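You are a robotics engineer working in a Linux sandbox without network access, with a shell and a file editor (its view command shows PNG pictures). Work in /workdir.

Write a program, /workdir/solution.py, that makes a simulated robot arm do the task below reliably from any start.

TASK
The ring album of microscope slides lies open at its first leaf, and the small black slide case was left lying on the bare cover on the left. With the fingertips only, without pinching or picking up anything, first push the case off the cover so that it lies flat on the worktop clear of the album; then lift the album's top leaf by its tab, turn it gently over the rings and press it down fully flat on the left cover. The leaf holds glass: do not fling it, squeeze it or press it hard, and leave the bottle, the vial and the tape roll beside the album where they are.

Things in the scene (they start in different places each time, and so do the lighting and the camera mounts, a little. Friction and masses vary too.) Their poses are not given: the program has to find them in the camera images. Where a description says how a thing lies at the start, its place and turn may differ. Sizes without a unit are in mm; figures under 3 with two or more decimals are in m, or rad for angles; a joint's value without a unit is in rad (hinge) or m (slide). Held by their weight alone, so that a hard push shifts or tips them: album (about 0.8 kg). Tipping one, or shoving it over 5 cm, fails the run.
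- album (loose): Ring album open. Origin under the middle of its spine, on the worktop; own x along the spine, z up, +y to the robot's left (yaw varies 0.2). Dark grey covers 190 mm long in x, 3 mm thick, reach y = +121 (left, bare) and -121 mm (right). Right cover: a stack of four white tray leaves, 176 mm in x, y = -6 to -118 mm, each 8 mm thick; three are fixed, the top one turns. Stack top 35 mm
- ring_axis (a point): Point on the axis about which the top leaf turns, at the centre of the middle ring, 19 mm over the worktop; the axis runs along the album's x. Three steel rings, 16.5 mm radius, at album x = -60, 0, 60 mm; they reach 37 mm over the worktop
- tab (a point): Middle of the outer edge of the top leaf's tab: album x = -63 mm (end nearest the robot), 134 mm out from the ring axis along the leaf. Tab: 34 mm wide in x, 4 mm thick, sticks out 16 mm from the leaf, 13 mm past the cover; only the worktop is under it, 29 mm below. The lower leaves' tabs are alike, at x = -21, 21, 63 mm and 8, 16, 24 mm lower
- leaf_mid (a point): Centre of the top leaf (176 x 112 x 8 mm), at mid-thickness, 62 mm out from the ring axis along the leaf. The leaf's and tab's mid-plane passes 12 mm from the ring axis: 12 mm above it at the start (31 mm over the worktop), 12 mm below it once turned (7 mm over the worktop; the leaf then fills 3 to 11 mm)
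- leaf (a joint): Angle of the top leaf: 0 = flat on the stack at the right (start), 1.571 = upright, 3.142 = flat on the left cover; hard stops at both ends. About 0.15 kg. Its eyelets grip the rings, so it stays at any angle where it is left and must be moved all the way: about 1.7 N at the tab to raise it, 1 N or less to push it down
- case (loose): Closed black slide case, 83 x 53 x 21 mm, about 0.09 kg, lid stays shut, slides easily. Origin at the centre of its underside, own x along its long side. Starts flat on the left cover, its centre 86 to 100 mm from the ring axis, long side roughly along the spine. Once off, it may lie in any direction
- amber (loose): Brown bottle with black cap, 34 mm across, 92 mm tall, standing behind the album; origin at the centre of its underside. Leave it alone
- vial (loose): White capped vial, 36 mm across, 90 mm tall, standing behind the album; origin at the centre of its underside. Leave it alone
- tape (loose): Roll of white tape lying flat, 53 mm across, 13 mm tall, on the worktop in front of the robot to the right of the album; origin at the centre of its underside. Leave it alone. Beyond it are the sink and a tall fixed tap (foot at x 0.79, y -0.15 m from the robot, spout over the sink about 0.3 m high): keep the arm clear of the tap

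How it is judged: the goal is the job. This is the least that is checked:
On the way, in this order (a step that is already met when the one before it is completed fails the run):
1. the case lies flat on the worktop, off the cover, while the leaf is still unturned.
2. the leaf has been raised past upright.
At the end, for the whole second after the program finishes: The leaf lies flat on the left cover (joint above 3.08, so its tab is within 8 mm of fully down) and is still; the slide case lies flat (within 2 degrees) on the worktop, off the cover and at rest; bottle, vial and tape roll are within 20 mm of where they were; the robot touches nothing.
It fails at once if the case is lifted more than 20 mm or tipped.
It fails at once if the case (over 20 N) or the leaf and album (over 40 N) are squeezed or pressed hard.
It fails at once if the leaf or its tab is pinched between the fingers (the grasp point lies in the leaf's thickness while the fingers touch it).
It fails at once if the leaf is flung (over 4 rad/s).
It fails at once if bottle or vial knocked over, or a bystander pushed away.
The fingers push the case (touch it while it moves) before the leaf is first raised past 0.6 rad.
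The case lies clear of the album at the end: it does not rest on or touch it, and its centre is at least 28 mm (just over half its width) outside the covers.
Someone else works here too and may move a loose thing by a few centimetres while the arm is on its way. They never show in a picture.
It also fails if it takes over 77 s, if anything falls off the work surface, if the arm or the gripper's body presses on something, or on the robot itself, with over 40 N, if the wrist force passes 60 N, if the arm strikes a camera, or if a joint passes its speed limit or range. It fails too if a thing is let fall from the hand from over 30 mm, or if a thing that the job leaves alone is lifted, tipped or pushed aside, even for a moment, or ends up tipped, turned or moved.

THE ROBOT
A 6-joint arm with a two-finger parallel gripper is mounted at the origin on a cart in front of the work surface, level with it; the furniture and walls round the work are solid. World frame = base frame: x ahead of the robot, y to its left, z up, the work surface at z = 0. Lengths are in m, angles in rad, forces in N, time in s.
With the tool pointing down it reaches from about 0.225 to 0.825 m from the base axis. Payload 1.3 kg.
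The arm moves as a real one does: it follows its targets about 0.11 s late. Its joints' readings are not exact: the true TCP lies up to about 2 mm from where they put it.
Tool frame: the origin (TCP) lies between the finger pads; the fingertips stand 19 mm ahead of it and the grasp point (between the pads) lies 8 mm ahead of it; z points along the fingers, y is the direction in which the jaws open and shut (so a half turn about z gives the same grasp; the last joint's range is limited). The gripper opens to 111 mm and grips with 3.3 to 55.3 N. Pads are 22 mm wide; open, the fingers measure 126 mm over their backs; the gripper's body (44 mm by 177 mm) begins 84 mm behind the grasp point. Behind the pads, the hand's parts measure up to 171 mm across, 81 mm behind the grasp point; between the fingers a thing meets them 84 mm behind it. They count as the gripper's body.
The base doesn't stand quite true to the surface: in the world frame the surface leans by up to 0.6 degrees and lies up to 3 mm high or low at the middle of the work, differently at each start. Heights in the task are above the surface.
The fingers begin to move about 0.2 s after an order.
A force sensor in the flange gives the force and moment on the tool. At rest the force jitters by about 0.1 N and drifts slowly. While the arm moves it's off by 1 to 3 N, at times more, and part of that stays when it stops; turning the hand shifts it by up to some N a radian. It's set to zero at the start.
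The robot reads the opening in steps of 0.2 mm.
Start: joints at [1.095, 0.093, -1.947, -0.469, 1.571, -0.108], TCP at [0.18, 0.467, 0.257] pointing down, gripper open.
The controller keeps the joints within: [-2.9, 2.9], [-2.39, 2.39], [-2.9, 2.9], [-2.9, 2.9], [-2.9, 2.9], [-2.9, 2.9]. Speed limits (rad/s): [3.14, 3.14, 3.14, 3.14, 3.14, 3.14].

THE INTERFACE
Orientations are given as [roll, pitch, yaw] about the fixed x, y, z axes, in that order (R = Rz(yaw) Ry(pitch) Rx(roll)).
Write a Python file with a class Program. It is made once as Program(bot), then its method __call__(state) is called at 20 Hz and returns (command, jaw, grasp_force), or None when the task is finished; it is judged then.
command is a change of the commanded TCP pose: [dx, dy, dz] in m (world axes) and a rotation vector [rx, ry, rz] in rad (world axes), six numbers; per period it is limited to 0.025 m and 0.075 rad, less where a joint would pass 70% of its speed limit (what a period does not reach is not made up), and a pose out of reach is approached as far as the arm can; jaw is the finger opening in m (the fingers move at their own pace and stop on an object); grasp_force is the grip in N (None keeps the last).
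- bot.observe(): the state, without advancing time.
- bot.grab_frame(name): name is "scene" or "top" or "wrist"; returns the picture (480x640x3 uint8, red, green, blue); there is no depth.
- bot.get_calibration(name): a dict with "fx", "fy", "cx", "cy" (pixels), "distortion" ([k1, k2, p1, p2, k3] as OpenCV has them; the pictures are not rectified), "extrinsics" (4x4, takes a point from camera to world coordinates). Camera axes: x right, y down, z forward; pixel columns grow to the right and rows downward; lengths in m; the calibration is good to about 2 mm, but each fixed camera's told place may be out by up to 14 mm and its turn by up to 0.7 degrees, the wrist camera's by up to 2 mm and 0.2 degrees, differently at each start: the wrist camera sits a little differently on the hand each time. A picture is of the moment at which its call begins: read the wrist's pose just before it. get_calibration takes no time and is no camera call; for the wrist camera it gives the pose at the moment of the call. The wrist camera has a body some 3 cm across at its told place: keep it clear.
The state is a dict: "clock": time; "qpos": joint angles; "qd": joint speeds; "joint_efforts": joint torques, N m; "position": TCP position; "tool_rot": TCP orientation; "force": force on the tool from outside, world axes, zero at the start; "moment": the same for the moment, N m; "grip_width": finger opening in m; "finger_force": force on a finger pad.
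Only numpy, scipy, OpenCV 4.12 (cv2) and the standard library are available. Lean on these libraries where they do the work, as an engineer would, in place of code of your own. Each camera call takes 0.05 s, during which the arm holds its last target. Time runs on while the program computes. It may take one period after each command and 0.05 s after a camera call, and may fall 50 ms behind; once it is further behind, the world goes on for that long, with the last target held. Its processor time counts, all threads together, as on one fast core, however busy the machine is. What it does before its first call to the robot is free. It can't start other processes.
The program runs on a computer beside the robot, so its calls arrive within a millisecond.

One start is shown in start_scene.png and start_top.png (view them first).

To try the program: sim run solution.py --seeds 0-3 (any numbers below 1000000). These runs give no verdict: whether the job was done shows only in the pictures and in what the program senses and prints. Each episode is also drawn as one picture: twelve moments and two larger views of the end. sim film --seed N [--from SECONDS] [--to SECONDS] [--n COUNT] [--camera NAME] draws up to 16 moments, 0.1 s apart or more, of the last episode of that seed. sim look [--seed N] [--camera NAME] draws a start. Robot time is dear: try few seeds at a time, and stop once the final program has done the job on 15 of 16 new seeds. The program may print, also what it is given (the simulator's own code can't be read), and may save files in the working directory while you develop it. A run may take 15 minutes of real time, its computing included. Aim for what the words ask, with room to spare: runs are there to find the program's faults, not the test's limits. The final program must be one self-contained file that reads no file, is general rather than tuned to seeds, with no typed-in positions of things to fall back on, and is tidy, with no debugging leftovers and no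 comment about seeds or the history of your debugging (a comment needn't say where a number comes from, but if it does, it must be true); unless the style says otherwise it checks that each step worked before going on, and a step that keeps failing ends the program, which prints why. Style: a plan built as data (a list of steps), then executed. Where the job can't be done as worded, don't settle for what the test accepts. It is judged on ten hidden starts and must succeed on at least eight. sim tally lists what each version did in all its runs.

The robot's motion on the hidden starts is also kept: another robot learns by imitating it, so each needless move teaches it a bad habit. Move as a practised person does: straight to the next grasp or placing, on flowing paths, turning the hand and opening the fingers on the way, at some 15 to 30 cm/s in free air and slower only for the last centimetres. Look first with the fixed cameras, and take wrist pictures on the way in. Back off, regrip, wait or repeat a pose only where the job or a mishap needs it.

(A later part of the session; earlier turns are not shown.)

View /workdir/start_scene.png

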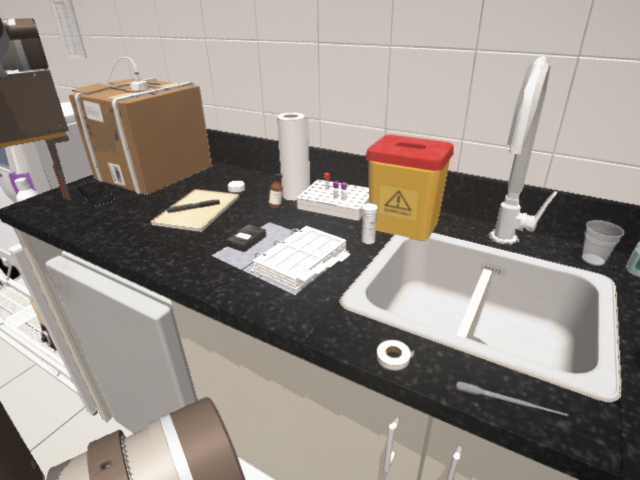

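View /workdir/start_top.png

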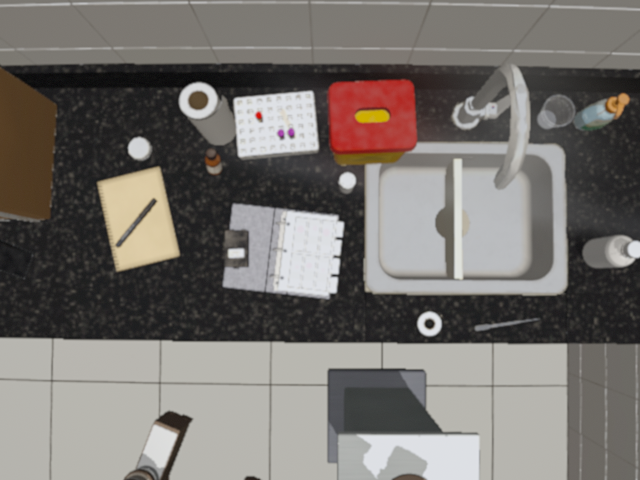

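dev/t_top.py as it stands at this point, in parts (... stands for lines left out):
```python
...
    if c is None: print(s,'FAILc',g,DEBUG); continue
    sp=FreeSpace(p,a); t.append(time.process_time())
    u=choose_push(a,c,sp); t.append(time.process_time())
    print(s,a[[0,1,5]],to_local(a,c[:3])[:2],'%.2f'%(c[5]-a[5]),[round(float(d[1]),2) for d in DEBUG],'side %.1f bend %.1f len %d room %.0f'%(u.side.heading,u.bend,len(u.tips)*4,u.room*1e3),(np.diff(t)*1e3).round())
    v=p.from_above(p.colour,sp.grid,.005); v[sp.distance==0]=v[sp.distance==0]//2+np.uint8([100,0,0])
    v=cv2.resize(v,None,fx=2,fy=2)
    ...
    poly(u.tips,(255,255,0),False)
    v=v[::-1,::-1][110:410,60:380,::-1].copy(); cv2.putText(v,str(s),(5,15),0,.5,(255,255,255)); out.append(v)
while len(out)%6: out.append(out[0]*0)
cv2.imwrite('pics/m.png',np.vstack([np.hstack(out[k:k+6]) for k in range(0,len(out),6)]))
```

```bash
cd /workdir; python3 - <<'E'
s=open('dev/p1.py').read()
s=s.replace("MAX_HAND_YAW = 3.2          # keeps the last joint within its range","MAX_TWIST = 2.75            # hand's yaw less its bearing: keeps the last joint within its range")
s=s.replace("room = np.minimum.accumulate(np.where(yaws < MAX_HAND_YAW, room, 0), axis=1)","twist = yaws - np.arctan2(tips[..., 1], tips[..., 0])\n        room = np.minimum.accumulate(np.where(twist < MAX_TWIST, room, 0), axis=1)")
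s=s.replace("            cost = travel[end] + 0.04 * abs(swing[k, end]) + 15 * max(AMPLE_ROOM - room[k, end], 0)","            cramped = max(1 - room[k, end] / AMPLE_ROOM, 0)\n            cost = travel[end] + 0.04 * abs(swing[k, end]) + 0.1 * cramped + cramped ** 2")
s=s.replace("\nDEBUG=[]\n","")
import re
s=re.sub(r"    DEBUG.append.*\n","",s)
s=s.replace('''    """The album's pose near a guess, or None."""''','''    """The album's pose near a guess, and the share of its outline that matches."""''')
s=s.replace('''    pose, share = fit_edges(picture, album_edges(picture, guess), guess, spread, (7, 3, 2))
    return pose if share > 0.4 else None
''','''    return fit_edges(picture, album_edges(picture, guess), guess, spread, (7, 3, 2))
''')
s+='''

# ---------------------------------------------------------------- moving

PERIOD = 0.05
METRIC = np.array([1, 1, 1, 0.22, 0.22])    # makes a hand pose's angles count as lengths
UP = np.array([0, 0, 1.0, 0, 0])
ACCELERATION = 0.7
FREE_SPEED = 0.3


def hand_rotation(hand):
    return Rotation.from_euler("xyz", [np.pi, -hand[4], hand[3]])


def length(change):
    return np.linalg.norm(change * METRIC, axis=-1)


def bezier(*controls):
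    """Points along the Bezier curve with the given control points."""
    points, t = np.array(controls)[:, None], np.linspace(0, 1, 60)[:, None]
    while len(points) > 1:
        points = (1 - t) * points[:-1] + t * points[1:]
    return points[0]


class Arm:
    """Keeps the hand's commanded pose and moves it along paths without needless stops."""

    def __init__(self, state):
        self.state = state
        self.hand = np.r_[START_TCP - [0, 0, TIP_AHEAD], START_YAW, 0]
        self.direction = np.zeros(5)
        self.speed = 0.0
        self.jaw = state["grip_width"]
        self.sent = START_TCP, hand_rotation(self.hand)
        self.sent_at = state["clock"]

    def tip(self):
        """Measured position of the point between the fingertips."""
        return to_world(np.r_[self.state["position"], self.state["tool_rot"]], [0, 0, TIP_AHEAD])

    def command(self):
        """The change that brings the controller's target to the hand's pose, within its limits."""
        rotation = hand_rotation(self.hand)
        shift = self.hand[:3] - rotation.apply([0, 0, TIP_AHEAD]) - self.sent[0]
        twist = (rotation * self.sent[1].inv()).as_rotvec()
        excess = max(1, np.linalg.norm(shift) / 0.024, np.linalg.norm(twist) / 0.072)
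        shift, twist = shift / excess, twist / excess
        self.sent = self.sent[0] + shift, Rotation.from_rotvec(twist) * self.sent[1]
        self.sent_at = self.state["clock"]
        return np.r_[shift, twist]

    def curve_to(self, goal, lead_in):
        """A curve that carries on the present motion and reaches goal from goal + lead_in."""
        handle = min(length(goal - self.hand) / 3, 0.4 * self.speed)
        return bezier(self.hand, self.hand + handle * self.direction, goal + lead_in, goal)

    def follow(self, legs, end_speed=0.0, until=None):
        """Run through (points, top speed) legs. Returns whether until() cut the motion short."""
        points = np.vstack([self.hand] + [leg for leg, _ in legs])
        limits = np.concatenate([np.broadcast_to(top, len(leg)) for leg, top in legs])
        moves = length(np.diff(points, axis=0)) > 1e-6
        points, limits = points[np.r_[True, moves]], limits[moves]
        steps = length(np.diff(points, axis=0))
        directions = np.diff(points, axis=0) / steps[:, None]
        marks = np.r_[0, np.cumsum(steps)]
        bends = length(np.diff(directions, axis=0)) / np.maximum(steps[1:], 0.001)
        limits = np.minimum(limits, np.r_[np.inf, np.sqrt(1.5 * ACCELERATION / (bends + 1e-6))])
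        limits = np.r_[limits, end_speed]
        braking = np.minimum.accumulate((limits ** 2 + 2 * ACCELERATION * marks)[::-1])[::-1]
        limits = np.sqrt(np.maximum(braking - 2 * ACCELERATION * marks, 0))
        done = 0.0
        while done < marks[-1]:
            if until is not None and until():
                return True
            elapsed = np.clip(self.state["clock"] - self.sent_at, PERIOD, 1.5 * PERIOD)
            ahead = min(done + elapsed * self.speed / 2, marks[-1])
            self.speed = min(self.speed + ACCELERATION * elapsed,
                             max(np.interp(ahead, marks, limits), 0.006))
            done += elapsed * self.speed
            self.hand = np.array([np.interp(done, marks, column) for column in points.T])
            self.direction = directions[min(np.searchsorted(marks, done), len(steps)) - 1]
            yield
        self.speed = min(self.speed, end_speed)
        return False

    def halt(self):
        """Stop at the place the fingertips have actually reached."""
        self.hand = np.r_[self.tip(), self.hand[3:]]
        self.speed = 0.0

    def hold(self, seconds):
        for _ in range(round(seconds / PERIOD)):
            yield


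# ---------------------------------------------------------------- the steps

PUSH_HEIGHT = 0.010         # of the fingertips over the worktop
PUSH_SPEED = 0.09
OVER_CASE = 0.036           # fingertip height that clears the case
HOOK_TILT = np.radians(55)
PRESS_TILT = np.radians(15)
HOOK_REACH = 0.126          # of the fingertips' upper edge from the ring axis
LIFTED = 0.55               # leaf angles at which the turn is checked
OVER_THE_TOP = 2.2
NEARLY_FLAT = np.pi - 0.05
TURN_SPEED = 0.17
PRESS_FORCE = 3.5
BUMP_FORCE = 9.0


class Job:
    """What is known of the scene, and the actions and checks that the plan is made of."""

    def __init__(self, bot):
        self.bot = bot
        self.arm = Arm(bot.observe())
        self.album = self.case = self.space = self.push = None
        self.album_from_top = None
        self.leaf = 0.0

    # -- looking

    def picture(self, camera):
        state, calibration = self.bot.observe(), self.bot.get_calibration(camera)
        picture = Picture(self.bot.grab_frame(camera), calibration)
        if camera == "wrist":
            picture.hide_hand(state)
        return picture

    def track_album(self, picture):
        """Update the album's pose, also if it has been moved. Returns whether it was seen."""
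        rough = search_album(picture, self.album, 0.07, np.arange(-0.21, 0.22, 0.07))
        pose, share = max((fit_album(picture, guess, 0.004) for guess in (self.album, rough)),
                          key=lambda fit: fit[1])
        if share > MIN_ALBUM_MATCH:
            self.album = pose
        return share > MIN_ALBUM_MATCH

    def track_case(self, picture):
        """Update the case's pose, also if it has been moved. Returns whether it was seen."""
        place = to_local(self.album, self.case[:3])
        on_cover = outside_by(place[:2], 0, COVER_HALF) < CASE_HALF[1]
        guess = np.r_[to_world(self.album, np.r_[place[:2], COVER_TOP * on_cover]),
                      self.album[3:5], self.case[5]]
        pose = find_case(picture, guess, 0.07, CASE_TURNS)
        if pose is not None:
            self.case = pose
        return pose is not None

    def height(self):
        return to_local(self.album, self.arm.hand[:3])[2]

    def guarded(self, legs, end_speed=0.0):
        """Follow the legs, and fail if the hand meets something firm."""
        arm, rest = self.arm, self.arm.state["force"]
        if (yield from arm.follow(legs, end_speed,
                                  lambda: np.linalg.norm(arm.state["force"] - rest) > BUMP_FORCE)):
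            arm.halt()
            raise StepFailed("the fingers met something firm")

    def survey(self):
        picture = self.picture("top")
        middle = np.array([np.mean(REACH), 0, 0, 0, 0, 0])
        rough = search_album(picture, middle, (np.ptp(REACH) / 2, 0.6), np.arange(-0.42, 0.43, 0.07))
        self.album, share = fit_album(picture, rough, 1e-4)
        if share > MIN_ALBUM_MATCH:
            on_cover = np.r_[to_world(self.album, [0, 0.093, COVER_TOP]), self.album[3:]]
            self.case = find_case(picture, on_cover, 0.07, CASE_TURNS)
            self.space, self.album_from_top = FreeSpace(picture, self.album), self.album
        yield

    def check_found(self):
        if self.case is None:
            raise StepFailed("the top camera does not show the album with the case on it")

    # -- the case

    def push_path(self):
        """Hand poses along the chosen push."""
        tips, yaws = self.push.tips, self.push.yaws
        normal = turn(self.album)[:, 2]
        z = self.album[2] + PUSH_HEIGHT - (tips - self.album[:2]) @ normal[:2]
        return np.column_stack([tips, z, yaws, np.zeros_like(z)])

    def beside_case(self):
        first = self.push_path()[0]
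        return first - np.r_[RUN_UP * heading(first[3]), 0, 0, 0]

    def reach_case(self):
        """Fly to just above the start of the push, correcting from wrist pictures on the way."""
        arm = self.arm
        for look_at in (0.15, 0.095, 0.05, None):
            self.push = choose_push(self.album, self.case, self.space, self.push)
            arm.jaw = self.push.side.jaw
            goal = self.beside_case() + (OVER_CASE - PUSH_HEIGHT) * UP
            path = arm.curve_to(goal, 0.3 * length(goal - arm.hand) * UP)
            speeds = np.clip(0.08 + 1.5 * length(path - goal), 0, FREE_SPEED)
            if look_at is None:
                yield from arm.follow([(path, speeds)], end_speed=0.08)
                return
            yield from arm.follow([(path, speeds)], 0.08, lambda: self.height() < look_at)
            picture = self.picture("wrist")
            if self.track_album(picture) and self.album_from_top is not None:
                self.space.shift = (self.album - self.album_from_top)[:2]
                self.case[:2] += self.space.shift
                self.album_from_top = None
            self.case_seen = self.track_case(picture)

    def check_lined_up(self):
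        if not self.case_seen or self.album_from_top is not None:
            raise StepFailed("the wrist camera does not show the case on the album")
        if self.push.room < MIN_ROOM:
            raise StepFailed("there is no free worktop to push the case to")

    def push_case(self):
        """Come down beside the case, push it off, and lift away towards the tab."""
        arm, path, beside = self.arm, self.push_path(), self.beside_case()
        corner = bezier(beside + 0.012 * UP, beside, (beside + 2 * path[0]) / 3)
        yield from self.guarded([(corner[::6], 0.08), (path[:2], 0.05), (path[2:], PUSH_SPEED)])
        self.case = self.push.case_end
        clear = path[-1] + np.r_[-0.012 * heading(path[-1, 3]), OVER_CASE - PUSH_HEIGHT, 0, 0]
        yield from arm.hold(0.1)
        yield from arm.follow([(arm.curve_to(clear, -0.02 * UP), FREE_SPEED)], end_speed=0.15)

    def check_case_parked(self):
        if not self.track_case(self.picture("wrist")):
            raise StepFailed("the case is not to be seen")
        gap = parking_gap(self.album, self.case[:2], self.case[5])
        if gap < PARKING_GAP / 2:
            raise StepFailed(f"the case is only {gap * 1000:.0f} mm clear of the album")

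    # -- the leaf

    def at_leaf(self, angle, along, across):
        """Hand poses that put the fingertips' upper edge at a point of the leaf's frame."""
        edge = leaf_point(angle, TAB_X, along, across)
        tilt = np.interp(np.broadcast_to(angle, edge.shape[:-1]), [LIFTED, np.pi], [HOOK_TILT, PRESS_TILT])
        tip = edge - FINGER_HALF_WIDTH * np.stack([0 * tilt, np.cos(tilt), np.sin(tilt)], axis=-1)
        yaw = np.full_like(tilt, self.album[5] + np.pi / 2)
        return np.concatenate([to_world(self.album, tip), np.stack([yaw, tilt], axis=-1)], axis=-1)

    def leaf_arc(self, start, end):
        angles = np.linspace(start, end, 40)
        return self.at_leaf(angles, HOOK_REACH, np.interp(angles, [0, LIFTED], [0.005, TAB_UNDERSIDE]))

    def reach_tab(self):
        """Swing over the stack to just outside the tab, correcting from wrist pictures."""
        arm, arm.jaw = self.arm, 0.0
        for look_at in (0.12, 0.04, None):
            goal = self.at_leaf(0.0, 0.146, 0.014)
            lead_in = self.at_leaf(0.0, 0.146 + 0.5, 0.014 + 0.87) - goal
            path = arm.curve_to(goal, 0.33 * length(goal - arm.hand) * lead_in)
            speeds = np.clip(0.07 + 1.8 * length(path - goal), 0, FREE_SPEED)
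            if look_at is None:
                yield from arm.follow([(path, speeds)], end_speed=0.07)
                return
            yield from arm.follow([(path, speeds)], 0.07, lambda: length(goal - arm.hand) < look_at)
            self.album_seen = self.track_album(self.picture("wrist"))

    def check_tab_seen(self):
        if not self.album_seen:
            raise StepFailed("the wrist camera does not show the album")

    def lift_tab(self):
        """Slip the closed fingertips under the tab and raise the leaf off the stack."""
        slip = bezier(self.arm.hand, self.at_leaf(0.0, 0.141, 0.005), self.at_leaf(0.0, 0.136, 0.005),
                      self.at_leaf(0.0, HOOK_REACH, 0.005))
        yield from self.guarded([(slip[::4], 0.05), (slip[-1:], 0.03),
                                 (self.leaf_arc(0, LIFTED), np.linspace(0.04, TURN_SPEED, 40))], TURN_SPEED)

    def check_leaf_follows(self):
        tip = to_local(self.album, self.arm.tip())
        self.leaf = measure_leaf(self.picture("wrist"), self.album)
        if self.leaf == 0:
            raise StepFailed("the leaf has not come up with the fingers")

    def turn_leaf(self):
        yield from self.guarded([(self.leaf_arc(LIFTED, NEARLY_FLAT), TURN_SPEED)], 0.02)

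    def check_leaf_over(self):
        self.leaf = measure_leaf(self.picture("wrist"), self.album)
        if self.leaf < OVER_THE_TOP:
            raise StepFailed("the leaf has not gone over with the fingers")

    def press_leaf(self):
        """Lower the tab until the cover pushes back."""
        arm, rest = self.arm, self.arm.state["force"][2]
        self.pressed = yield from arm.follow([(self.leaf_arc(NEARLY_FLAT, np.pi + 0.06), 0.012)],
                                             until=lambda: arm.state["force"][2] - rest > PRESS_FORCE)
        self.press_height = to_local(self.album, arm.tip())[2]
        arm.halt()
        yield

    def check_pressed(self):
        if not self.pressed:
            raise StepFailed("the cover was not felt under the leaf")

    def withdraw(self):
        arm = self.arm
        yield from arm.follow([([arm.hand + 0.07 * UP], FREE_SPEED)])
        yield from arm.hold(0.15)

    def check_done(self):
        picture = self.picture("wrist")
        self.leaf = measure_leaf(picture, self.album)


MIN_ALBUM_MATCH = 0.4
MIN_ROOM = 0.003
CASE_TURNS = np.arange(-0.45, 0.46, 0.15)

Step = namedtuple("Step", "name act check retry_from")
PLAN = [
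    Step("survey", Job.survey, Job.check_found, "survey"),
    Step("reach the case", Job.reach_case, Job.check_lined_up, "reach the case"),
    Step("push the case off", Job.push_case, Job.check_case_parked, "reach the case"),
    Step("reach the tab", Job.reach_tab, Job.check_tab_seen, "reach the tab"),
    Step("lift the tab", Job.lift_tab, Job.check_leaf_follows, "reach the tab"),
    Step("turn the leaf", Job.turn_leaf, Job.check_leaf_over, "reach the tab"),
    Step("press the leaf flat", Job.press_leaf, Job.check_pressed, "reach the tab"),
    Step("withdraw", Job.withdraw, Job.check_done, "reach the tab"),
]


class Program:
    def __init__(self, bot):
        self.job = Job(bot)
        self.run = self.execute(PLAN)

    def execute(self, plan):
        for step in plan:
            try:
                yield from step.act(self.job)
                step.check(self.job)
            except StepFailed as why:
                print(step.name, why)

    def __call__(self, state):
        arm = self.job.arm
        arm.state = state
        if next(self.run, "finished") == "finished":
            return None
        return arm.command(), arm.jaw, 5.0
'''
open('solution.py','w').write(s)
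E
cat > dev/tail.py <<'E'

# ---- development logging (appended to a copy of the solution)
import pickle as _pk, time as _tm
_LOG=dict(ticks=[],pics=[])
def _f(v,n=1): return None if v is None else np.round(np.asarray(v)*1000,n).tolist()
def _wrap(name,show):
    fn=globals()[name]
    def w(*a,**k):
        r=fn(*a,**k); print('   ',name,show(r,a)); return r
    globals()[name]=w
_wrap('measure_leaf',lambda r,a:round(r,3))
_wrap('choose_push',lambda r,a:'side %.1f bend %.1f len %d room %.0f'%(r.side.heading,r.bend,len(r.tips)*4,r.room*1e3))
_ta=Job.track_album
_fa=fit_album; _sh=[]
def fit_album(*a):
    r=_fa(*a); _sh.append(round(float(r[1]),2)); return r
def _t(s,p):
    o=s.album.copy(); _sh.clear(); r=_ta(s,p); print('    t %.2f album'%s.arm.state['clock'],_sh,'d',_f(s.album-o)); return r
Job.track_album=_t
_tc=Job.track_case
def _t2(s,p):
    o=s.case.copy(); r=_tc(s,p); print('    case',r,'d',_f((s.case-o)[[0,1,5]]),'gap',_f(parking_gap(s.album,s.case[:2],s.case[5]))); return r
Job.track_case=_t2
_pic=Job.picture
def _p(s,cam):
    st,cal=s.bot.observe(),s.bot.get_calibration(cam); g=s.bot.grab_frame
    class B:
        observe=s.bot.observe; get_calibration=s.bot.get_calibration
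        def grab_frame(n):
            im=g(n); _LOG['pics'].append((cam,st,cal,im,None if s.album is None else s.album.copy())); return im
    b=s.bot; s.bot=B
    try: return _pic(s,cam)
    finally: s.bot=b
Job.picture=_p
_cur=['']
def _named(step):
    def act(j):
        _cur[0]=step.name; return step.act(j)
    return step._replace(act=act)
PLAN[:]=[_named(x) for x in PLAN]
_call=Program.__call__
def _c(s,st):
    r=_call(s,st); j=s.job
    _LOG['ticks'].append((_cur[0],st,j.arm.hand.copy(),j.arm.tip(),None if j.album is None else j.album.copy()))
    if r is None:
        T=_LOG['ticks']; out=[]
        for n in dict.fromkeys(t[0] for t in T):
            F=np.array([t[1]['force'] for t in T if t[0]==n]); c=[t[1]['clock'] for t in T if t[0]==n]
            out.append('%s %.1fs %.1fN'%(n,c[-1]-c[0],np.linalg.norm(F-F[0],axis=1).max()))
        print('; '.join(out)); print('press height',_f(getattr(j,'press_height',None)),'q6 min %.2f'%min(t[1]['qpos'][5] for t in T),'end err',_f(j.arm.tip()-j.arm.hand[:3]))
        f='/workdir/data/run_%d.pkl'%(_tm.time()*1000); _pk.dump(_LOG,open(f,'wb')); print(f)
    return r
Program.__call__=_c
E
cat > dev/show.py <<'E'
import sys,pickle,glob,cv2,numpy as np
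sys.path.insert(0,'.')
from solution import *
np.set_printoptions(precision=1,suppress=True,linewidth=200)
f=sorted(glob.glob('data/run_*'))[int(sys.argv[1])]; L=pickle.load(open(f,'rb'))
w=[p[3][...,::-1] for p in L['pics']]
while len(w)%4: w.append(w[0]*0)
cv2.imwrite('pics/m.png',cv2.resize(np.vstack([np.hstack(w[k:k+4]) for k in range(0,len(w),4)]),None,fx=.75,fy=.75,interpolation=cv2.INTER_AREA))
if len(sys.argv)>2:
  prev=None
  for n,st,h,tip,a in L['ticks']:
    if a is not None and prev is not None and (sys.argv[2]=='all' or any(k in n for k in sys.argv[2].split(','))):
        print('%-10s %.2f'%(n[:10],st['clock']),to_local(a,h[:3])*1e3,to_local(a,tip)*1e3,'v %.0f'%(np.linalg.norm(tip-prev[1])/(st['clock']-prev[0])*1e3),st['force'])
    prev=st['clock'],tip
E
cat solution.py dev/tail.py > dev/run.py; sim run dev/run.py --seeds 1; python3 dev/show.py -1 all
```

View /workdir/pics/m.png

```text
seed 1: ran (13.04 s, 0.09 s of it while the program computed)
  peaks (forces smoothed over 0.04 s; joint_speed as a share of its limit): {'wrist_N': 5.06, 'joint_speed': 0.37}
  printed:
        choose_push side 1.6 bend 0.0 len 88 room 27
        t 1.39 album [0.57, 0.57] d [6.4, -8.7, -3.2, -0.0, 0.2, 4.0]
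        case True d [0.6, -10.4, 10.4] gap -65.9
        choose_push side 1.6 bend -1.5 len 92 room 21
        t 1.84 album [0.57, 0.8] d [-0.4, -9.7, 2.1, -0.1, 0.0, -6.5]
        case True d [-0.6, 1.1, 0.3] gap -55.2
        choose_push side 1.6 bend -1.5 len 84 room 31
        t 2.29 album [0.87, 0.87] d [0.1, 0.4, 0.5, -0.1, 0.1, -0.4]
        case True d [0.0, 0.5, -2.9] gap -55.1
        choose_push side 1.6 bend -1.5 len 84 room 31
        case True d [-8.2, 4.7, 61.7] gap 18.9
        t 5.54 album [0.94, 0.94] d [0.6, 0.4, -0.8, 2.4, 14.3, 1.4]
        t 5.99 album [0.89, 0.89] d [0.4, 1.4, -0.4, -1.4, -1.9, -0.8]
        measure_leaf 0.0
    lift the tab the leaf has not come up with the fingers
        measure_leaf 0.0
    turn the leaf the leaf has not gone over with the fingers
        measure_leaf 3.082
    survey 0.0s 0.0N; reach the case 2.2s 3.6N; push the case off 2.0s 2.2N; reach the tab 1.9s 7.3N; lift the tab 1.2s 2.6N; turn the leaf 2.2s 5.4N; press the leaf flat 0.2s 5.6N; withdraw 1.5s 7.3N
    press height 15.5 q6 min -2.03 end err [-0.2, -0.5, 0.4]
    /workdir/data/run_1799215427415.pkl
seed 1 drawn, picture: /workdir/pics/film_4_1.png
1 run
reach the  0.19 [-361.6  188.2  237.3] [-370.7  187.3  228.8] v 2 [-0.1  0.7  0.6]
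reach the  0.24 [-357.8  186.6  236.5] [-371.2  186.2  226.9] v 44 [ 0.  -0.2 -2.3]
reach the  0.29 [-352.4  184.4  235.4] [-370.2  186.9  228.5] v 39 [-0.9  0.2 -0.1]
reach the  0.34 [-345.5  181.5  233.9] [-366.6  186.3  229.1] v 73 [-0.6  0.5  0.6]
reach the  0.39 [-337.   178.1  232. ] [-362.2  183.9  228.4] v 102 [-1.1 -0.3 -1.2]
reach the  0.44 [-327.1  174.   229.7] [-356.   182.6  230.1] v 131 [-0.9  0.2 -0.5]
reach the  0.49 [-315.6  169.2  226.9] [-348.6  180.1  230.7] v 156 [-0.9  0.3  0.9]
reach the  0.54 [-302.6  163.9  223.6] [-340.1  176.7  229.2] v 185 [-0.4  1.2  0. ]
reach the  0.59 [-289.5  158.5  220.2] [-329.9  172.8  227.3] v 221 [-0.6  0.7 -0.5]
reach the  0.64 [-276.5  153.1  216.6] [-318.3  168.4  224.9] v 254 [-0.6  0.4 -0.8]
reach the  0.69 [-263.5  147.8  212.9] [-306.   162.9  221.3] v 278 [-0.1  0.7 -1.4]
reach the  0.74 [-250.5  142.4  209. ] [-293.5  157.2  217.1] v 287 [-0.   1.1 -1.5]
reach the  0.79 [-237.6  137.1  205. ] [-281.1  151.2  212.6] v 290 [ 0.   0.6 -0.3]
reach the  0.84 [-224.7  131.8  200.9] [-268.8  145.3  207.8] v 290 [-0.2  0.4 -0.3]
reach the  0.89 [-211.9  126.5  196.5] [-256.1  139.9  203.6] v 289 [ 0.2  0.1 -0.6]
reach the  0.94 [-199.1  121.2  192. ] [-243.1  134.8  199.8] v 289 [-0.1  1.3 -0.6]
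reach the  0.99 [-186.3  116.   187.3] [-230.2  129.6  195.7] v 289 [ 0.6  0.4 -0.3]
reach the  1.04 [-173.6  110.8  182.4] [-217.4  124.4  191.3] v 289 [0.  0.3 0.7]
reach the  1.09 [-161.   105.6  177.3] [-204.7  119.3  186.8] v 289 [-0.5  1.3 -0.3]
reach the  1.14 [-148.5  100.4  171.9] [-192.   114.2  182.1] v 290 [-0.6  0.9 -1.5]
reach the  1.19 [-136.    95.3  166.3] [-179.3  109.1  177.2] v 290 [ 0.1  0.9 -1. ]
reach the  1.24 [-123.7   90.2  160.4] [-166.8  104.1  172. ] v 289 [ 0.5  0.9 -0.7]
reach the  1.29 [-111.5   85.2  154.1] [-154.3   99.   166.7] v 290 [0.6 0.9 0.8]
reach the  1.34 [-99.5  80.2 147.5] [-141.9   94.1  161.1] v 290 [1.4 1.  0.3]
reach the  1.39 [-93.1  84.6 143.7] [-134.8   98.9  158.3] v 291 [ 1.7  1.5 -0.6]
reach the  1.49 [-77.   76.4 133.3] [-114.2   86.8  146.9] v 265 [ 0.1  1.  -1.2]
reach the  1.54 [-67.7  71.2 126.6] [-102.7   79.7  143.5] v 277 [ 1.5 -0.3  0.7]
reach the  1.59 [-59.2  66.2 120. ] [-93.1  79.8 138. ] v 222 [0.5 3.1 0. ]
reach the  1.64 [-51.5  61.6 113.5] [-83.6  75.1 129.3] v 273 [ 0.3  3.2 -1.3]
reach the  1.69 [-44.6  57.3 107.2] [-75.5  70.8 121.2] v 247 [ 0.7  1.3 -1.2]
reach the  1.74 [-38.4  53.3 101. ] [-65.7  64.3 114.5] v 270 [ 0.4  1.8 -1.4]
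reach the  1.79 [-32.9  49.7  95. ] [-56.6  57.7 108.3] v 256 [0.1 2.5 0.1]
reach the  1.84 [-27.2  56.   86.8] [-48.7  62.9  99.9] v 207 [1.4 2.1 0.9]
reach the  1.94 [-21.1  52.1  78. ] [-37.   50.7  89. ] v 201 [ 2.6  0.3 -1.8]
reach the  1.99 [-17.8  49.9  72.2] [-33.2  52.5  87. ] v 93 [0.7 1.4 0. ]
reach the  2.04 [-14.9  48.1  66.7] [-28.4  54.7  83.7] v 124 [1.4 2.2 1.1]
reach the  2.09 [-12.6  46.5  61.4] [-26.7  56.6  77. ] v 145 [ 1.7  2.1 -0.7]
reach the  2.14 [-10.6  45.3  56.2] [-23.4  52.8  69.9] v 175 [ 1.2  3.3 -1.5]
reach the  2.19 [-9.1 44.3 51.3] [-18.7  47.9  64.4] v 173 [ 2.4  1.9 -1.2]
reach the  2.24 [-8.  43.6 46.6] [-14.7  45.7  60. ] v 127 [ 2.4  2.4 -0.6]
reach the  2.29 [-7.4 42.9 41.7] [-11.3  42.4  55. ] v 129 [2.2 2.3 0.2]
reach the  2.39 [-7.1 42.9 36. ] [-8.3 38.3 46.7] v 98 [ 1.2  1.5 -0.9]
push the c 2.44 [-7.  42.9 32. ] [-7.5 40.3 44.8] v 57 [0.9 1.6 0.1]
push the c 2.49 [-7.  42.9 28. ] [-6.8 42.4 41.9] v 73 [1.9 2.3 0.4]
push the c 2.54 [-7.  42.9 24. ] [-7.6 43.7 36.9] v 104 [ 0.9  1.9 -0.7]
push the c 2.59 [-7. 43. 20.] [-7.8 45.2 32.7] v 89 [ 1.4  2.3 -1. ]
push the c 2.64 [-7.1 43.6 16.1] [-7.4 47.3 29.7] v 74 [1.7 2.1 0.2]
push the c 2.69 [-7.1 45.3 12.5] [-6.5 47.2 26.3] v 70 [1.5 1.5 0.2]
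push the c 2.74 [-7.1 48.6 10.3] [-5.2 44.8 22.3] v 97 [1.6 0.1 0.2]
push the c 2.79 [-7.2 51.1 10.1] [-5.5 46.  18.3] v 84 [1.3 1.9 0.2]
push the c 2.84 [-7.2 53.6 10. ] [-6.1 46.4 14.3] v 82 [ 1.7  1.7 -0.4]
push the c 2.89 [-7.3 56.  10. ] [-7.  46.  10.9] v 72 [ 0.9  1.7 -0.7]
push the c 2.94 [-7.6 59.5 10. ] [-7.4 45.9  9. ] v 39 [ 0.5  1.3 -0.7]
push the c 2.99 [-7.9 63.7 10. ] [-6.6 46.2  8.6] v 20 [ 0.9  1.1 -0.9]
push the c 3.04 [-8.1 68.  10. ] [-5.5 48.6  9.4] v 55 [ 1.1  0.6 -1. ]
push the c 3.09 [-8.3 72.3 10. ] [-5.6 54.5 10.3] v 118 [ 1.2  1.5 -1.2]
push the c 3.14 [-8.5 76.5 10. ] [-6.  58.9 10.5] v 89 [ 1.5  0.3 -0.3]
push the c 3.19 [-8.7 80.8 10. ] [-6.8 64.2 10.4] v 108 [ 1.7  0.6 -0.8]
push the c 3.24 [-8.8 85.1 10. ] [-7.4 69.5 10.4] v 106 [ 1.2  1.8 -1.4]
push the c 3.29 [-9.  89.3 10. ] [-7.9 74.4 10.4] v 99 [ 1.7  1.5 -1. ]
push the c 3.34 [-9.1 93.6 10. ] [-8.4 79.4 10.4] v 100 [ 0.7  0.9 -0.9]
push the c 3.39 [-9.1 97.9 10. ] [-8.7 84.2 10.5] v 97 [ 1.4  0.5 -0.3]
push the c 3.44 [ -9.2 102.2  10. ] [-8.9 88.8 10.6] v 92 [1.4 0.4 0.9]
push the c 3.49 [ -9.2 106.4  10. ] [-8.9 93.3 10.8] v 90 [ 1.4  0.4 -0.6]
push the c 3.54 [ -9.1 110.7  10. ] [-9.3 98.  10.6] v 94 [ 0.6  1.1 -1.5]
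push the c 3.59 [ -9.1 115.   10. ] [ -9.8 102.3  10.2] v 88 [ 1.1  1.1 -1.6]
push the c 3.64 [ -9.  119.3  10. ] [ -9.9 106.6  10. ] v 85 [ 1.7  0.7 -1.7]
push the c 3.69 [ -8.9 123.5  10. ] [ -9.9 110.9  10.1] v 86 [ 0.7  0.6 -1.4]
push the c 3.74 [ -8.8 127.8  10. ] [ -9.7 115.1  10.1] v 85 [ 1.7  1.1 -0.8]
push the c 3.79 [ -8.7 131.6  10. ] [ -9.6 119.4  10.2] v 85 [ 1.5  1.1 -0.8]
push the c 3.84 [ -8.6 133.   10. ] [ -9.4 123.6  10.2] v 85 [ 1.   1.1 -1. ]
push the c 3.89 [ -8.5 134.2  10. ] [ -9.4 127.8  10.2] v 83 [ 1.   0.8 -0.7]
push the c 3.94 [ -8.5 134.5  10. ] [ -9.6 131.3  10.4] v 71 [ 0.9  0.8 -1.7]
push the c 3.99 [ -8.5 134.8  10. ] [-10.2 134.4  10.5] v 62 [ 0.6  1.  -0.9]
push the c 4.04 [ -8.5 135.   10. ] [-11.2 136.9  10.5] v 55 [ 1.1  1.5 -0.8]
push the c 4.09 [ -8.5 135.   10. ] [-12.2 139.1  10.5] v 48 [ 1.1  1.6 -1.2]
push the c 4.14 [ -8.5 135.   10. ] [-13.  140.9  10.5] v 40 [ 1.1  1.6 -0.4]
push the c 4.19 [ -8.7 133.5  10.9] [-12.  139.8  10.6] v 30 [ 0.9  0.7 -0.7]
push the c 4.24 [ -8.9 130.9  13.3] [-10.4 137.1  10.6] v 63 [ 1.7  0.4 -0.7]
push the c 4.29 [ -9.3 127.7  17.4] [-10.6 137.5  10.6] v 10 [ 1.1  1.6 -0.4]
push the c 4.34 [ -9.6 124.8  23.7] [-11.  138.   10.5] v 12 [ 1.1  1.5 -0.7]
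push the c 4.39 [ -9.7 123.2  32.3] [-12.1 136.1  10.9] v 44 [ 0.5  1.9 -0.8]
push the c 4.44 [ -9.8 123.1  36. ] [-12.5 131.8  13.8] v 105 [ 0.8  1.2 -1.6]
reach the  4.49 [-10.  121.8  42.2] [-11.3 127.2  20.5] v 164 [ 0.6  1.6 -1.1]
reach the  4.59 [-11.1 115.   51.7] [ -5.4 120.9  35.3] v 171 [1.6 1.1 1.1]
reach the  4.64 [-12.2 107.9  57.3] [ -6.  117.6  38. ] v 86 [ 2.6  1.5 -0.9]
reach the  4.69 [-13.6  99.   62.6] [ -9.3 114.9  42.2] v 120 [ 1.8  0.5 -2.6]
reach the  4.74 [-15.4  88.4  67.6] [-12.1 112.5  49.6] v 165 [ 2.3  1.5 -0.6]
reach the  4.79 [-17.3  76.5  72. ] [-15.9 111.7  57.1] v 170 [-0.1  2.9  0.1]
reach the  4.84 [-19.3  64.5  75.8] [-16.6 101.8  62.9] v 231 [ 1.6  2.4 -0.4]
reach the  4.89 [-21.3  52.4  78.9] [-17.1  89.1  67.6] v 270 [ 1.4  1.4 -1.2]
reach the  4.94 [-23.3  40.2  81.6] [-18.   75.7  71.8] v 281 [ 1.2  0.8 -0.4]
reach the  4.99 [-25.4  28.   84. ] [-19.7  63.5  75.5] v 258 [ 0.9  0.1 -0. ]
reach the  5.04 [-27.4  15.8  85.9] [-21.6  51.4  78.8] v 254 [ 0.5  1.  -0.8]
reach the  5.09 [-29.5   3.5  87.5] [-23.7  39.1  81.4] v 254 [ 0.7  1.1 -0.6]
reach the  5.14 [-31.6  -8.7  88.7] [-25.6  26.7  83.7] v 256 [ 1.6  0.2 -0.7]
reach the  5.19 [-33.7 -20.9  89.7] [-27.6  14.3  85.6] v 254 [ 1.4  0.2 -0.3]
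reach the  5.24 [-35.8 -33.1  90.3] [-29.7   2.   87.1] v 252 [ 1.5  1.5 -2.6]
reach the  5.29 [-37.9 -45.3  90.5] [-31.8 -10.4  88.3] v 251 [ 0.5 -0.4 -1.8]
reach the  5.34 [-40.1 -57.4  90.4] [-33.9 -22.7  89.1] v 250 [ 0.6 -0.5 -1.9]
reach the  5.39 [-42.2 -69.5  90. ] [-36.1 -34.9  89.7] v 249 [ 0.4 -0.1 -3. ]
reach the  5.44 [-44.3 -81.   89.1] [-38.1 -47.1  89.9] v 248 [ 1.7  0.2 -2.6]
reach the  5.49 [-46.3 -91.6  87.9] [-39.7 -59.2  90.2] v 244 [ 1.7  0.3 -2.3]
reach the  5.54 [ -50.2 -101.6   86.3] [-43.5 -71.4  90.4] v 245 [ 2.4 -0.1 -1.3]
reach the  5.64 [ -52.6 -114.5   81.9] [-45.5 -97.7  87.2] v 265 [ 3.  -4.5 -4.2]
reach the  5.69 [ -54.  -121.9   78.5] [ -47.  -100.2   88.6] v 66 [ 1.1  0.5 -2.2]
reach the  5.74 [ -55.4 -128.5   74.9] [ -50.  -101.9   88.8] v 70 [ 0.6  5.5 -2.3]
reach the  5.79 [ -56.5 -134.4   71.1] [ -51.3 -114.    85.9] v 250 [ 1.4 -0.1 -3.8]
reach the  5.84 [ -57.6 -139.6   67.1] [ -51.6 -127.5   82.9] v 277 [ 1.5 -1.1 -2.8]
reach the  5.89 [ -58.6 -144.    63.1] [ -52.6 -136.4   79.3] v 191 [ 1.9 -2.1 -3.6]
reach the  5.94 [ -59.5 -147.8   58.9] [ -55.1 -139.1   75.5] v 105 [ 1.  -0.1 -3.6]
reach the  5.99 [ -60.6 -152.3   54.7] [ -57.8 -143.9   71.4] v 122 [ 0.4 -0.6 -3.2]
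reach the  6.09 [ -61.5 -154.9   47.6] [ -61.8 -152.8   62.7] v 131 [ 0.6  0.2 -4.6]
reach the  6.14 [ -62.  -155.7   42.9] [ -61.  -156.2   61.1] v 77 [ 1.6 -0.9 -2.7]
reach the  6.19 [ -62.4 -156.    38.4] [ -61.2 -156.9   57.1] v 80 [ 2.   0.9 -2.9]
reach the  6.24 [ -62.7 -155.7   34.1] [ -63.3 -157.9   50.7] v 137 [ 1.1  0.6 -3.6]
reach the  6.29 [ -62.9 -154.8   30.1] [ -64.2 -159.3   45.5] v 109 [ 1.3 -0.2 -4.4]
reach the  6.34 [ -63.  -153.6   26.5] [ -63.6 -160.5   41.3] v 87 [ 0.9 -0.8 -4.1]
reach the  6.39 [ -63.  -152.3   24. ] [ -63.8 -159.9   36.6] v 96 [ 1.2 -0.4 -3.8]
lift the t 6.44 [ -63.  -151.    21.9] [ -64.3 -157.8   32. ] v 102 [ 1.7  0.2 -4.4]
lift the t 6.49 [ -63.  -149.5   19.9] [ -64.1 -156.3   28.3] v 79 [ 1.7 -0.5 -4.8]
lift the t 6.54 [ -63.  -147.7   18.1] [ -63.4 -155.3   25.6] v 59 [ 1.5  0.1 -4.2]
lift the t 6.59 [ -63.  -145.6   16.8] [ -62.7 -154.2   23.3] v 53 [ 1.4 -0.3 -4.2]
lift the t 6.64 [ -63.  -143.3   15.8] [ -62.  -153.1   21.3] v 49 [ 1.3 -0.4 -4. ]
lift the t 6.69 [ -63.  -140.9   15.3] [ -61.2 -151.6   19.8] v 47 [ 1.  -1.2 -3.6]
lift the t 6.74 [ -63.  -138.4   15.1] [ -60.5 -148.9   18.8] v 59 [ 1.7 -1.  -3.8]
lift the t 6.79 [ -63.  -135.9   15. ] [ -60.4 -146.    17.9] v 60 [ 1.5 -0.3 -4.5]
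lift the t 6.84 [ -63.  -133.9   15. ] [ -61. -143.   17.] v 64 [ 1.3  0.1 -5.1]
lift the t 6.89 [ -63.  -132.3   15.1] [ -61.6 -139.9   16.4] v 64 [ 1.5 -0.7 -4.5]
lift the t 6.94 [ -63.  -132.2   17.2] [ -62.  -137.1   16.1] v 58 [ 1.5  0.1 -4. ]
lift the t 6.99 [ -63.  -132.    19.7] [ -62.4 -134.4   16. ] v 53 [ 1.9 -0.2 -4.3]
lift the t 7.04 [ -63.  -131.8   22.3] [ -63.2 -132.1   16.2] v 50 [ 1.7 -0.2 -4.2]
lift the t 7.09 [ -63.  -131.5   25.2] [ -64.  -130.2   15.8] v 41 [ 2.1 -0.9 -5. ]
lift the t 7.14 [ -63.  -131.1   28.4] [ -64.9 -129.7   16.2] v 23 [ 2.1 -0.1 -6.5]
lift the t 7.19 [ -63.  -130.5   31.9] [ -65.3 -129.7   18.3] v 44 [ 1.6  0.1 -6.7]
lift the t 7.24 [ -63.  -129.8   35.6] [ -65.2 -129.5   21.6] v 66 [ 1.5 -0.1 -6.8]
lift the t 7.29 [ -63.  -129.    39.6] [ -65.2 -129.1   25.3] v 74 [ 1.3 -0.6 -6.4]
lift the t 7.34 [ -63.  -127.8   44. ] [ -65.1 -128.5   29.4] v 82 [ 0.5 -0.  -6.1]
lift the t 7.39 [ -63.  -126.4   48.8] [ -65.1 -127.8   33.8] v 89 [ 0.5 -0.3 -6.4]
lift the t 7.44 [ -63.  -124.7   53.9] [ -64.6 -127.6   38.5] v 94 [ 0.6  0.2 -5.9]
lift the t 7.49 [ -63.  -122.5   59.3] [ -64.2 -127.    43.5] v 101 [ 0.9 -0.4 -5.7]
lift the t 7.54 [ -63.  -119.9   65.2] [ -64.1 -125.8   48.7] v 107 [ 0.2 -0.2 -6.1]
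lift the t 7.59 [ -63.  -116.7   71.4] [ -63.8 -124.3   54.1] v 113 [ 0.6 -0.3 -6.6]
lift the t 7.64 [ -63.  -112.8   78. ] [ -63.7 -122.3   59.9] v 122 [ 0.3 -0.6 -6. ]
lift the t 7.69 [ -63.  -108.5   84.4] [ -63.7 -119.7   65.9] v 131 [ 0.4 -0.9 -6.4]
turn the l 7.74 [ -63.  -103.9   90.6] [ -63.6 -116.5   72.2] v 141 [ 0.2 -1.  -5. ]
turn the l 7.84 [-63.  -96.3  99.3] [ -62.8 -109.8   83.7] v 134 [ 0.7  1.  -4.9]
turn the l 7.89 [-63.  -90.9 104.7] [ -63.3 -108.3   86.9] v 71 [ 2.2  0.5 -7.6]
turn the l 7.94 [-63.  -85.1 109.8] [ -63.4 -107.6   91.5] v 94 [ 1.  -2.  -6.1]
turn the l 7.99 [-63.  -79.1 114.5] [ -62.5 -102.4   98.7] v 179 [-0.3 -2.1 -3.6]
turn the l 8.04 [-63.  -72.7 118.8] [-61.9 -95.3 106. ] v 203 [-0.2 -1.2 -4.6]
turn the l 8.09 [-63.  -66.1 122.7] [-61.9 -89.6 111.3] v 155 [ 0.2 -1.4 -4.1]
turn the l 8.14 [-63.  -59.3 126.3] [-61.9 -84.3 115.7] v 138 [ 0.8 -2.5 -3.6]
turn the l 8.19 [-63.  -52.2 129.3] [-61.9 -77.6 120.4] v 165 [ 1.2 -1.2 -4. ]
turn the l 8.24 [-63. -45. 132.] [-62.2 -70.9 124.5] v 156 [ 2.  -1.6 -3.6]
turn the l 8.29 [-63.  -37.7 134.1] [-63.1 -64.2 127.2] v 145 [ 1.5 -1.8 -2.3]
turn the l 8.34 [-63.  -30.2 135.9] [-64.  -57.1 129.4] v 150 [ 1.9 -2.6 -3.7]
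turn the l 8.39 [-63.  -22.6 137.1] [-64.1 -49.8 132. ] v 155 [ 1.7 -2.2 -2.4]
turn the l 8.44 [-63.  -15.  137.9] [-64.1 -42.3 134.3] v 156 [ 1.4 -1.8 -2.9]
turn the l 8.49 [-63.   -7.3 138.2] [-64.1 -34.8 135.9] v 155 [ 2.1 -1.5 -3.1]
turn the l 8.54 [-63.    0.4 138. ] [-64.2 -27.1 137.2] v 155 [ 1.4 -1.2 -3. ]
turn the l 8.59 [-63.    8.  137.4] [-64.2 -19.6 138.2] v 153 [ 1.6 -0.7 -3. ]
turn the l 8.64 [-63.   15.6 136.3] [-64.2 -12.3 139. ] v 147 [ 1.6 -1.3 -3.5]
turn the l 8.69 [-63.   23.1 134.7] [-64.4  -5.1 139.7] v 144 [ 1.6 -1.7 -5. ]
turn the l 8.74 [-63.   30.5 132.6] [-64.4   2.7 140.2] v 157 [ 1.7 -1.7 -4.2]
turn the l 8.79 [-63.   37.7 130.1] [-64.4  10.4 139.5] v 153 [ 2.1 -1.3 -4. ]
turn the l 8.84 [-63.   44.8 127.2] [-64.4  17.9 138.2] v 152 [ 1.9 -2.2 -3. ]
turn the l 8.89 [-63.   51.7 123.8] [-64.4  25.4 136.5] v 155 [ 0.9 -1.9 -3.7]
turn the l 8.94 [-63.   58.3 119.9] [-64.3  32.8 134.3] v 154 [ 0.5 -1.  -3.5]
turn the l 8.99 [-63.   64.7 115.7] [-64.3  40.1 131.6] v 155 [ 1.1 -1.3 -2.8]
turn the l 9.04 [-63.   70.8 111.1] [-64.2  47.2 128.4] v 155 [ 1.5 -1.2 -2.8]
turn the l 9.09 [-63.   76.6 106.1] [-64.2  54.  124.9] v 154 [ 0.8 -0.9 -2.5]
turn the l 9.14 [-63.   82.1 100.7] [-64.1  60.6 120.8] v 155 [ 1.  -0.2 -1.3]
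turn the l 9.19 [-63.   87.2  95. ] [-64.1  66.9 116.5] v 154 [ 1.4 -0.4 -0.8]
turn the l 9.24 [-63.   91.9  89. ] [-64.   73.  111.6] v 154 [ 1.6  0.  -1.1]
turn the l 9.29 [-63.   96.3  82.7] [-64.   78.7 106.4] v 155 [ 1.6  0.9 -1.2]
turn the l 9.34 [-63.  100.3  76.1] [-64.   84.2 100.9] v 156 [ 1.  -0.5 -1.3]
turn the l 9.39 [-63.  103.8  69.3] [-64.1  89.3  94.9] v 156 [ 1.2  0.1 -2. ]
turn the l 9.44 [-63.  106.9  62.3] [-64.1  93.9  88.8] v 155 [ 1.4  0.4 -0.5]
turn the l 9.49 [-63.  109.5  55.2] [-64.1  98.2  82.3] v 154 [ 1.6  1.  -1.9]
turn the l 9.54 [-63.  111.7  47.8] [-64.1 102.   75.7] v 153 [ 1.9  1.  -0.8]
turn the l 9.59 [-63.  113.5  40.4] [-64.2 105.4  68.7] v 155 [ 1.7  1.  -0.4]
turn the l 9.64 [-63.  114.7  32.8] [-64.4 108.2  61.4] v 157 [ 1.6  0.1 -1.4]
turn the l 9.69 [-63.  115.5  25.6] [-64.6 110.7  53.9] v 157 [ 2.7  0.7 -0.5]
turn the l 9.74 [-63.  115.8  20.1] [-64.6 112.6  46.5] v 153 [ 2.4  0.3 -0.3]
turn the l 9.79 [-63.  115.8  16.6] [-64.7 113.9  39.1] v 151 [ 2.  -0.2 -0.1]
turn the l 9.84 [-63.  115.8  14.4] [-64.8 114.7  32.1] v 141 [ 2.   0.3 -0.4]
turn the l 9.89 [-63.  115.8  13. ] [-64.9 115.2  26. ] v 123 [ 1.9  0.2 -1.3]
turn the l 9.94 [-63.  115.8  12.3] [-65.1 115.6  21.3] v 95 [ 1.5  0.2 -1.7]
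press the  9.99 [-63.  115.7  11.8] [-65.1 116.   18.1] v 64 [ 1.2  0.3 -1.7]
press the  10.09 [-63.  115.7  11. ] [-64.5 116.5  15.7] v 25 [ 0.1 -0.5  1.3]
press the  10.14 [-63.8 117.   15.5] [-63.8 117.   15.5] v 18 [-0.2 -1.   3.6]
withdraw   10.19 [-63.8 117.   17.3] [-63.2 117.3  15.5] v 12 [-0.1 -0.5  4.3]
withdraw   10.24 [-63.8 117.   20.8] [-63.1 117.3  15.5] v 2 [-0.2 -0.8  4. ]
withdraw   10.29 [-63.9 117.   26. ] [-63.2 117.3  15.4] v 3 [ 1.4 -0.4  3.8]
withdraw   10.34 [-64. 117.  33.] [-63.8 116.9  15.7] v 15 [ 3.4  1.6 -0.2]
withdraw   10.39 [-64.1 117.   41.8] [-65.8 115.5  16.3] v 51 [ 1.   0.2 -2.9]
withdraw   10.44 [-64.2 117.   50.2] [-66.3 115.3  20.8] v 92 [ 1.4  0.6 -1.9]
withdraw   10.49 [-64.3 117.   56.9] [-66.  115.6  29.1] v 165 [ 2.3  0.3 -1.8]
withdraw   10.54 [-64.3 117.   62.3] [-65.9 115.8  37.7] v 172 [ 1.1  0.2 -2.3]
withdraw   10.59 [-64.4 117.   66.7] [-65.7 116.   45.7] v 161 [ 2.1  0.6 -1.5]
withdraw   10.64 [-64.4 117.   70.2] [-65.5 116.   52.7] v 139 [ 1.5  0.2 -1.5]
withdraw   10.69 [-64.5 117.   73.1] [-65.6 116.1  58.4] v 114 [ 1.2  0.1 -1.4]
withdraw   10.74 [-64.5 117.   75.5] [-65.6 116.1  63.3] v 98 [ 1.5  0.8 -1.5]
withdraw   10.79 [-64.5 117.   77.4] [-65.5 116.1  67.6] v 85 [ 1.3  1.3 -1.2]
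withdraw   10.84 [-64.6 117.   78.9] [-65.4 116.2  71.1] v 71 [ 1.1  1.2 -1.1]
withdraw   10.89 [-64.6 117.   80.2] [-65.3 116.3  73.9] v 57 [ 1.5  1.  -1.6]
withdraw   10.94 [-64.6 117.   81.2] [-65.2 116.3  76.2] v 46 [ 1.5  1.1 -1.1]
withdraw   10.99 [-64.6 117.   82. ] [-65.2 116.3  78.1] v 37 [ 1.7  0.6 -1.4]
withdraw   11.04 [-64.6 117.   82.7] [-65.2 116.4  79.6] v 30 [ 1.1  0.6 -1.4]
withdraw   11.09 [-64.6 117.   83.2] [-65.1 116.3  80.8] v 24 [ 1.2  0.5 -1.5]
withdraw   11.14 [-64.6 117.   83.6] [-65.1 116.4  81.8] v 20 [ 1.5  0.8 -1.9]
withdraw   11.19 [-64.6 117.   84. ] [-65.1 116.4  82.6] v 16 [ 1.3  0.9 -1.3]
withdraw   11.24 [-64.6 117.   84.3] [-65.  116.4  83.2] v 13 [ 1.3  0.8 -1.7]
withdraw   11.29 [-64.6 117.   84.6] [-65.  116.4  83.7] v 10 [ 1.5  0.5 -1.6]
withdraw   11.34 [-64.6 117.   84.9] [-65.  116.5  84.2] v 9 [ 1.3  0.8 -1.7]
withdraw   11.39 [-64.6 117.   85.2] [-65.  116.5  84.5] v 7 [ 1.8  0.6 -1.8]
withdraw   11.44 [-64.6 117.   85.5] [-65.  116.5  84.9] v 7 [ 1.5  0.3 -1.7]
withdraw   11.49 [-64.6 117.   85.5] [-65.  116.6  85.2] v 7 [ 1.6  0.5 -1.7]
withdraw   11.54 [-64.6 117.   85.5] [-65.  116.6  85.5] v 7 [ 1.3  0.5 -1.5]
withdraw   11.59 [-64.6 117.   85.5] [-64.9 116.6  85.8] v 6 [ 1.4  0.5 -1.5]
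withdraw   11.64 [-64.6 117.   85.5] [-64.9 116.6  86. ] v 3 [ 1.6  0.6 -1.6]
withdraw   11.69 [-64.6 117.   85.5] [-64.9 116.6  85.9] v 2 [ 1.4  0.6 -1.8]
```

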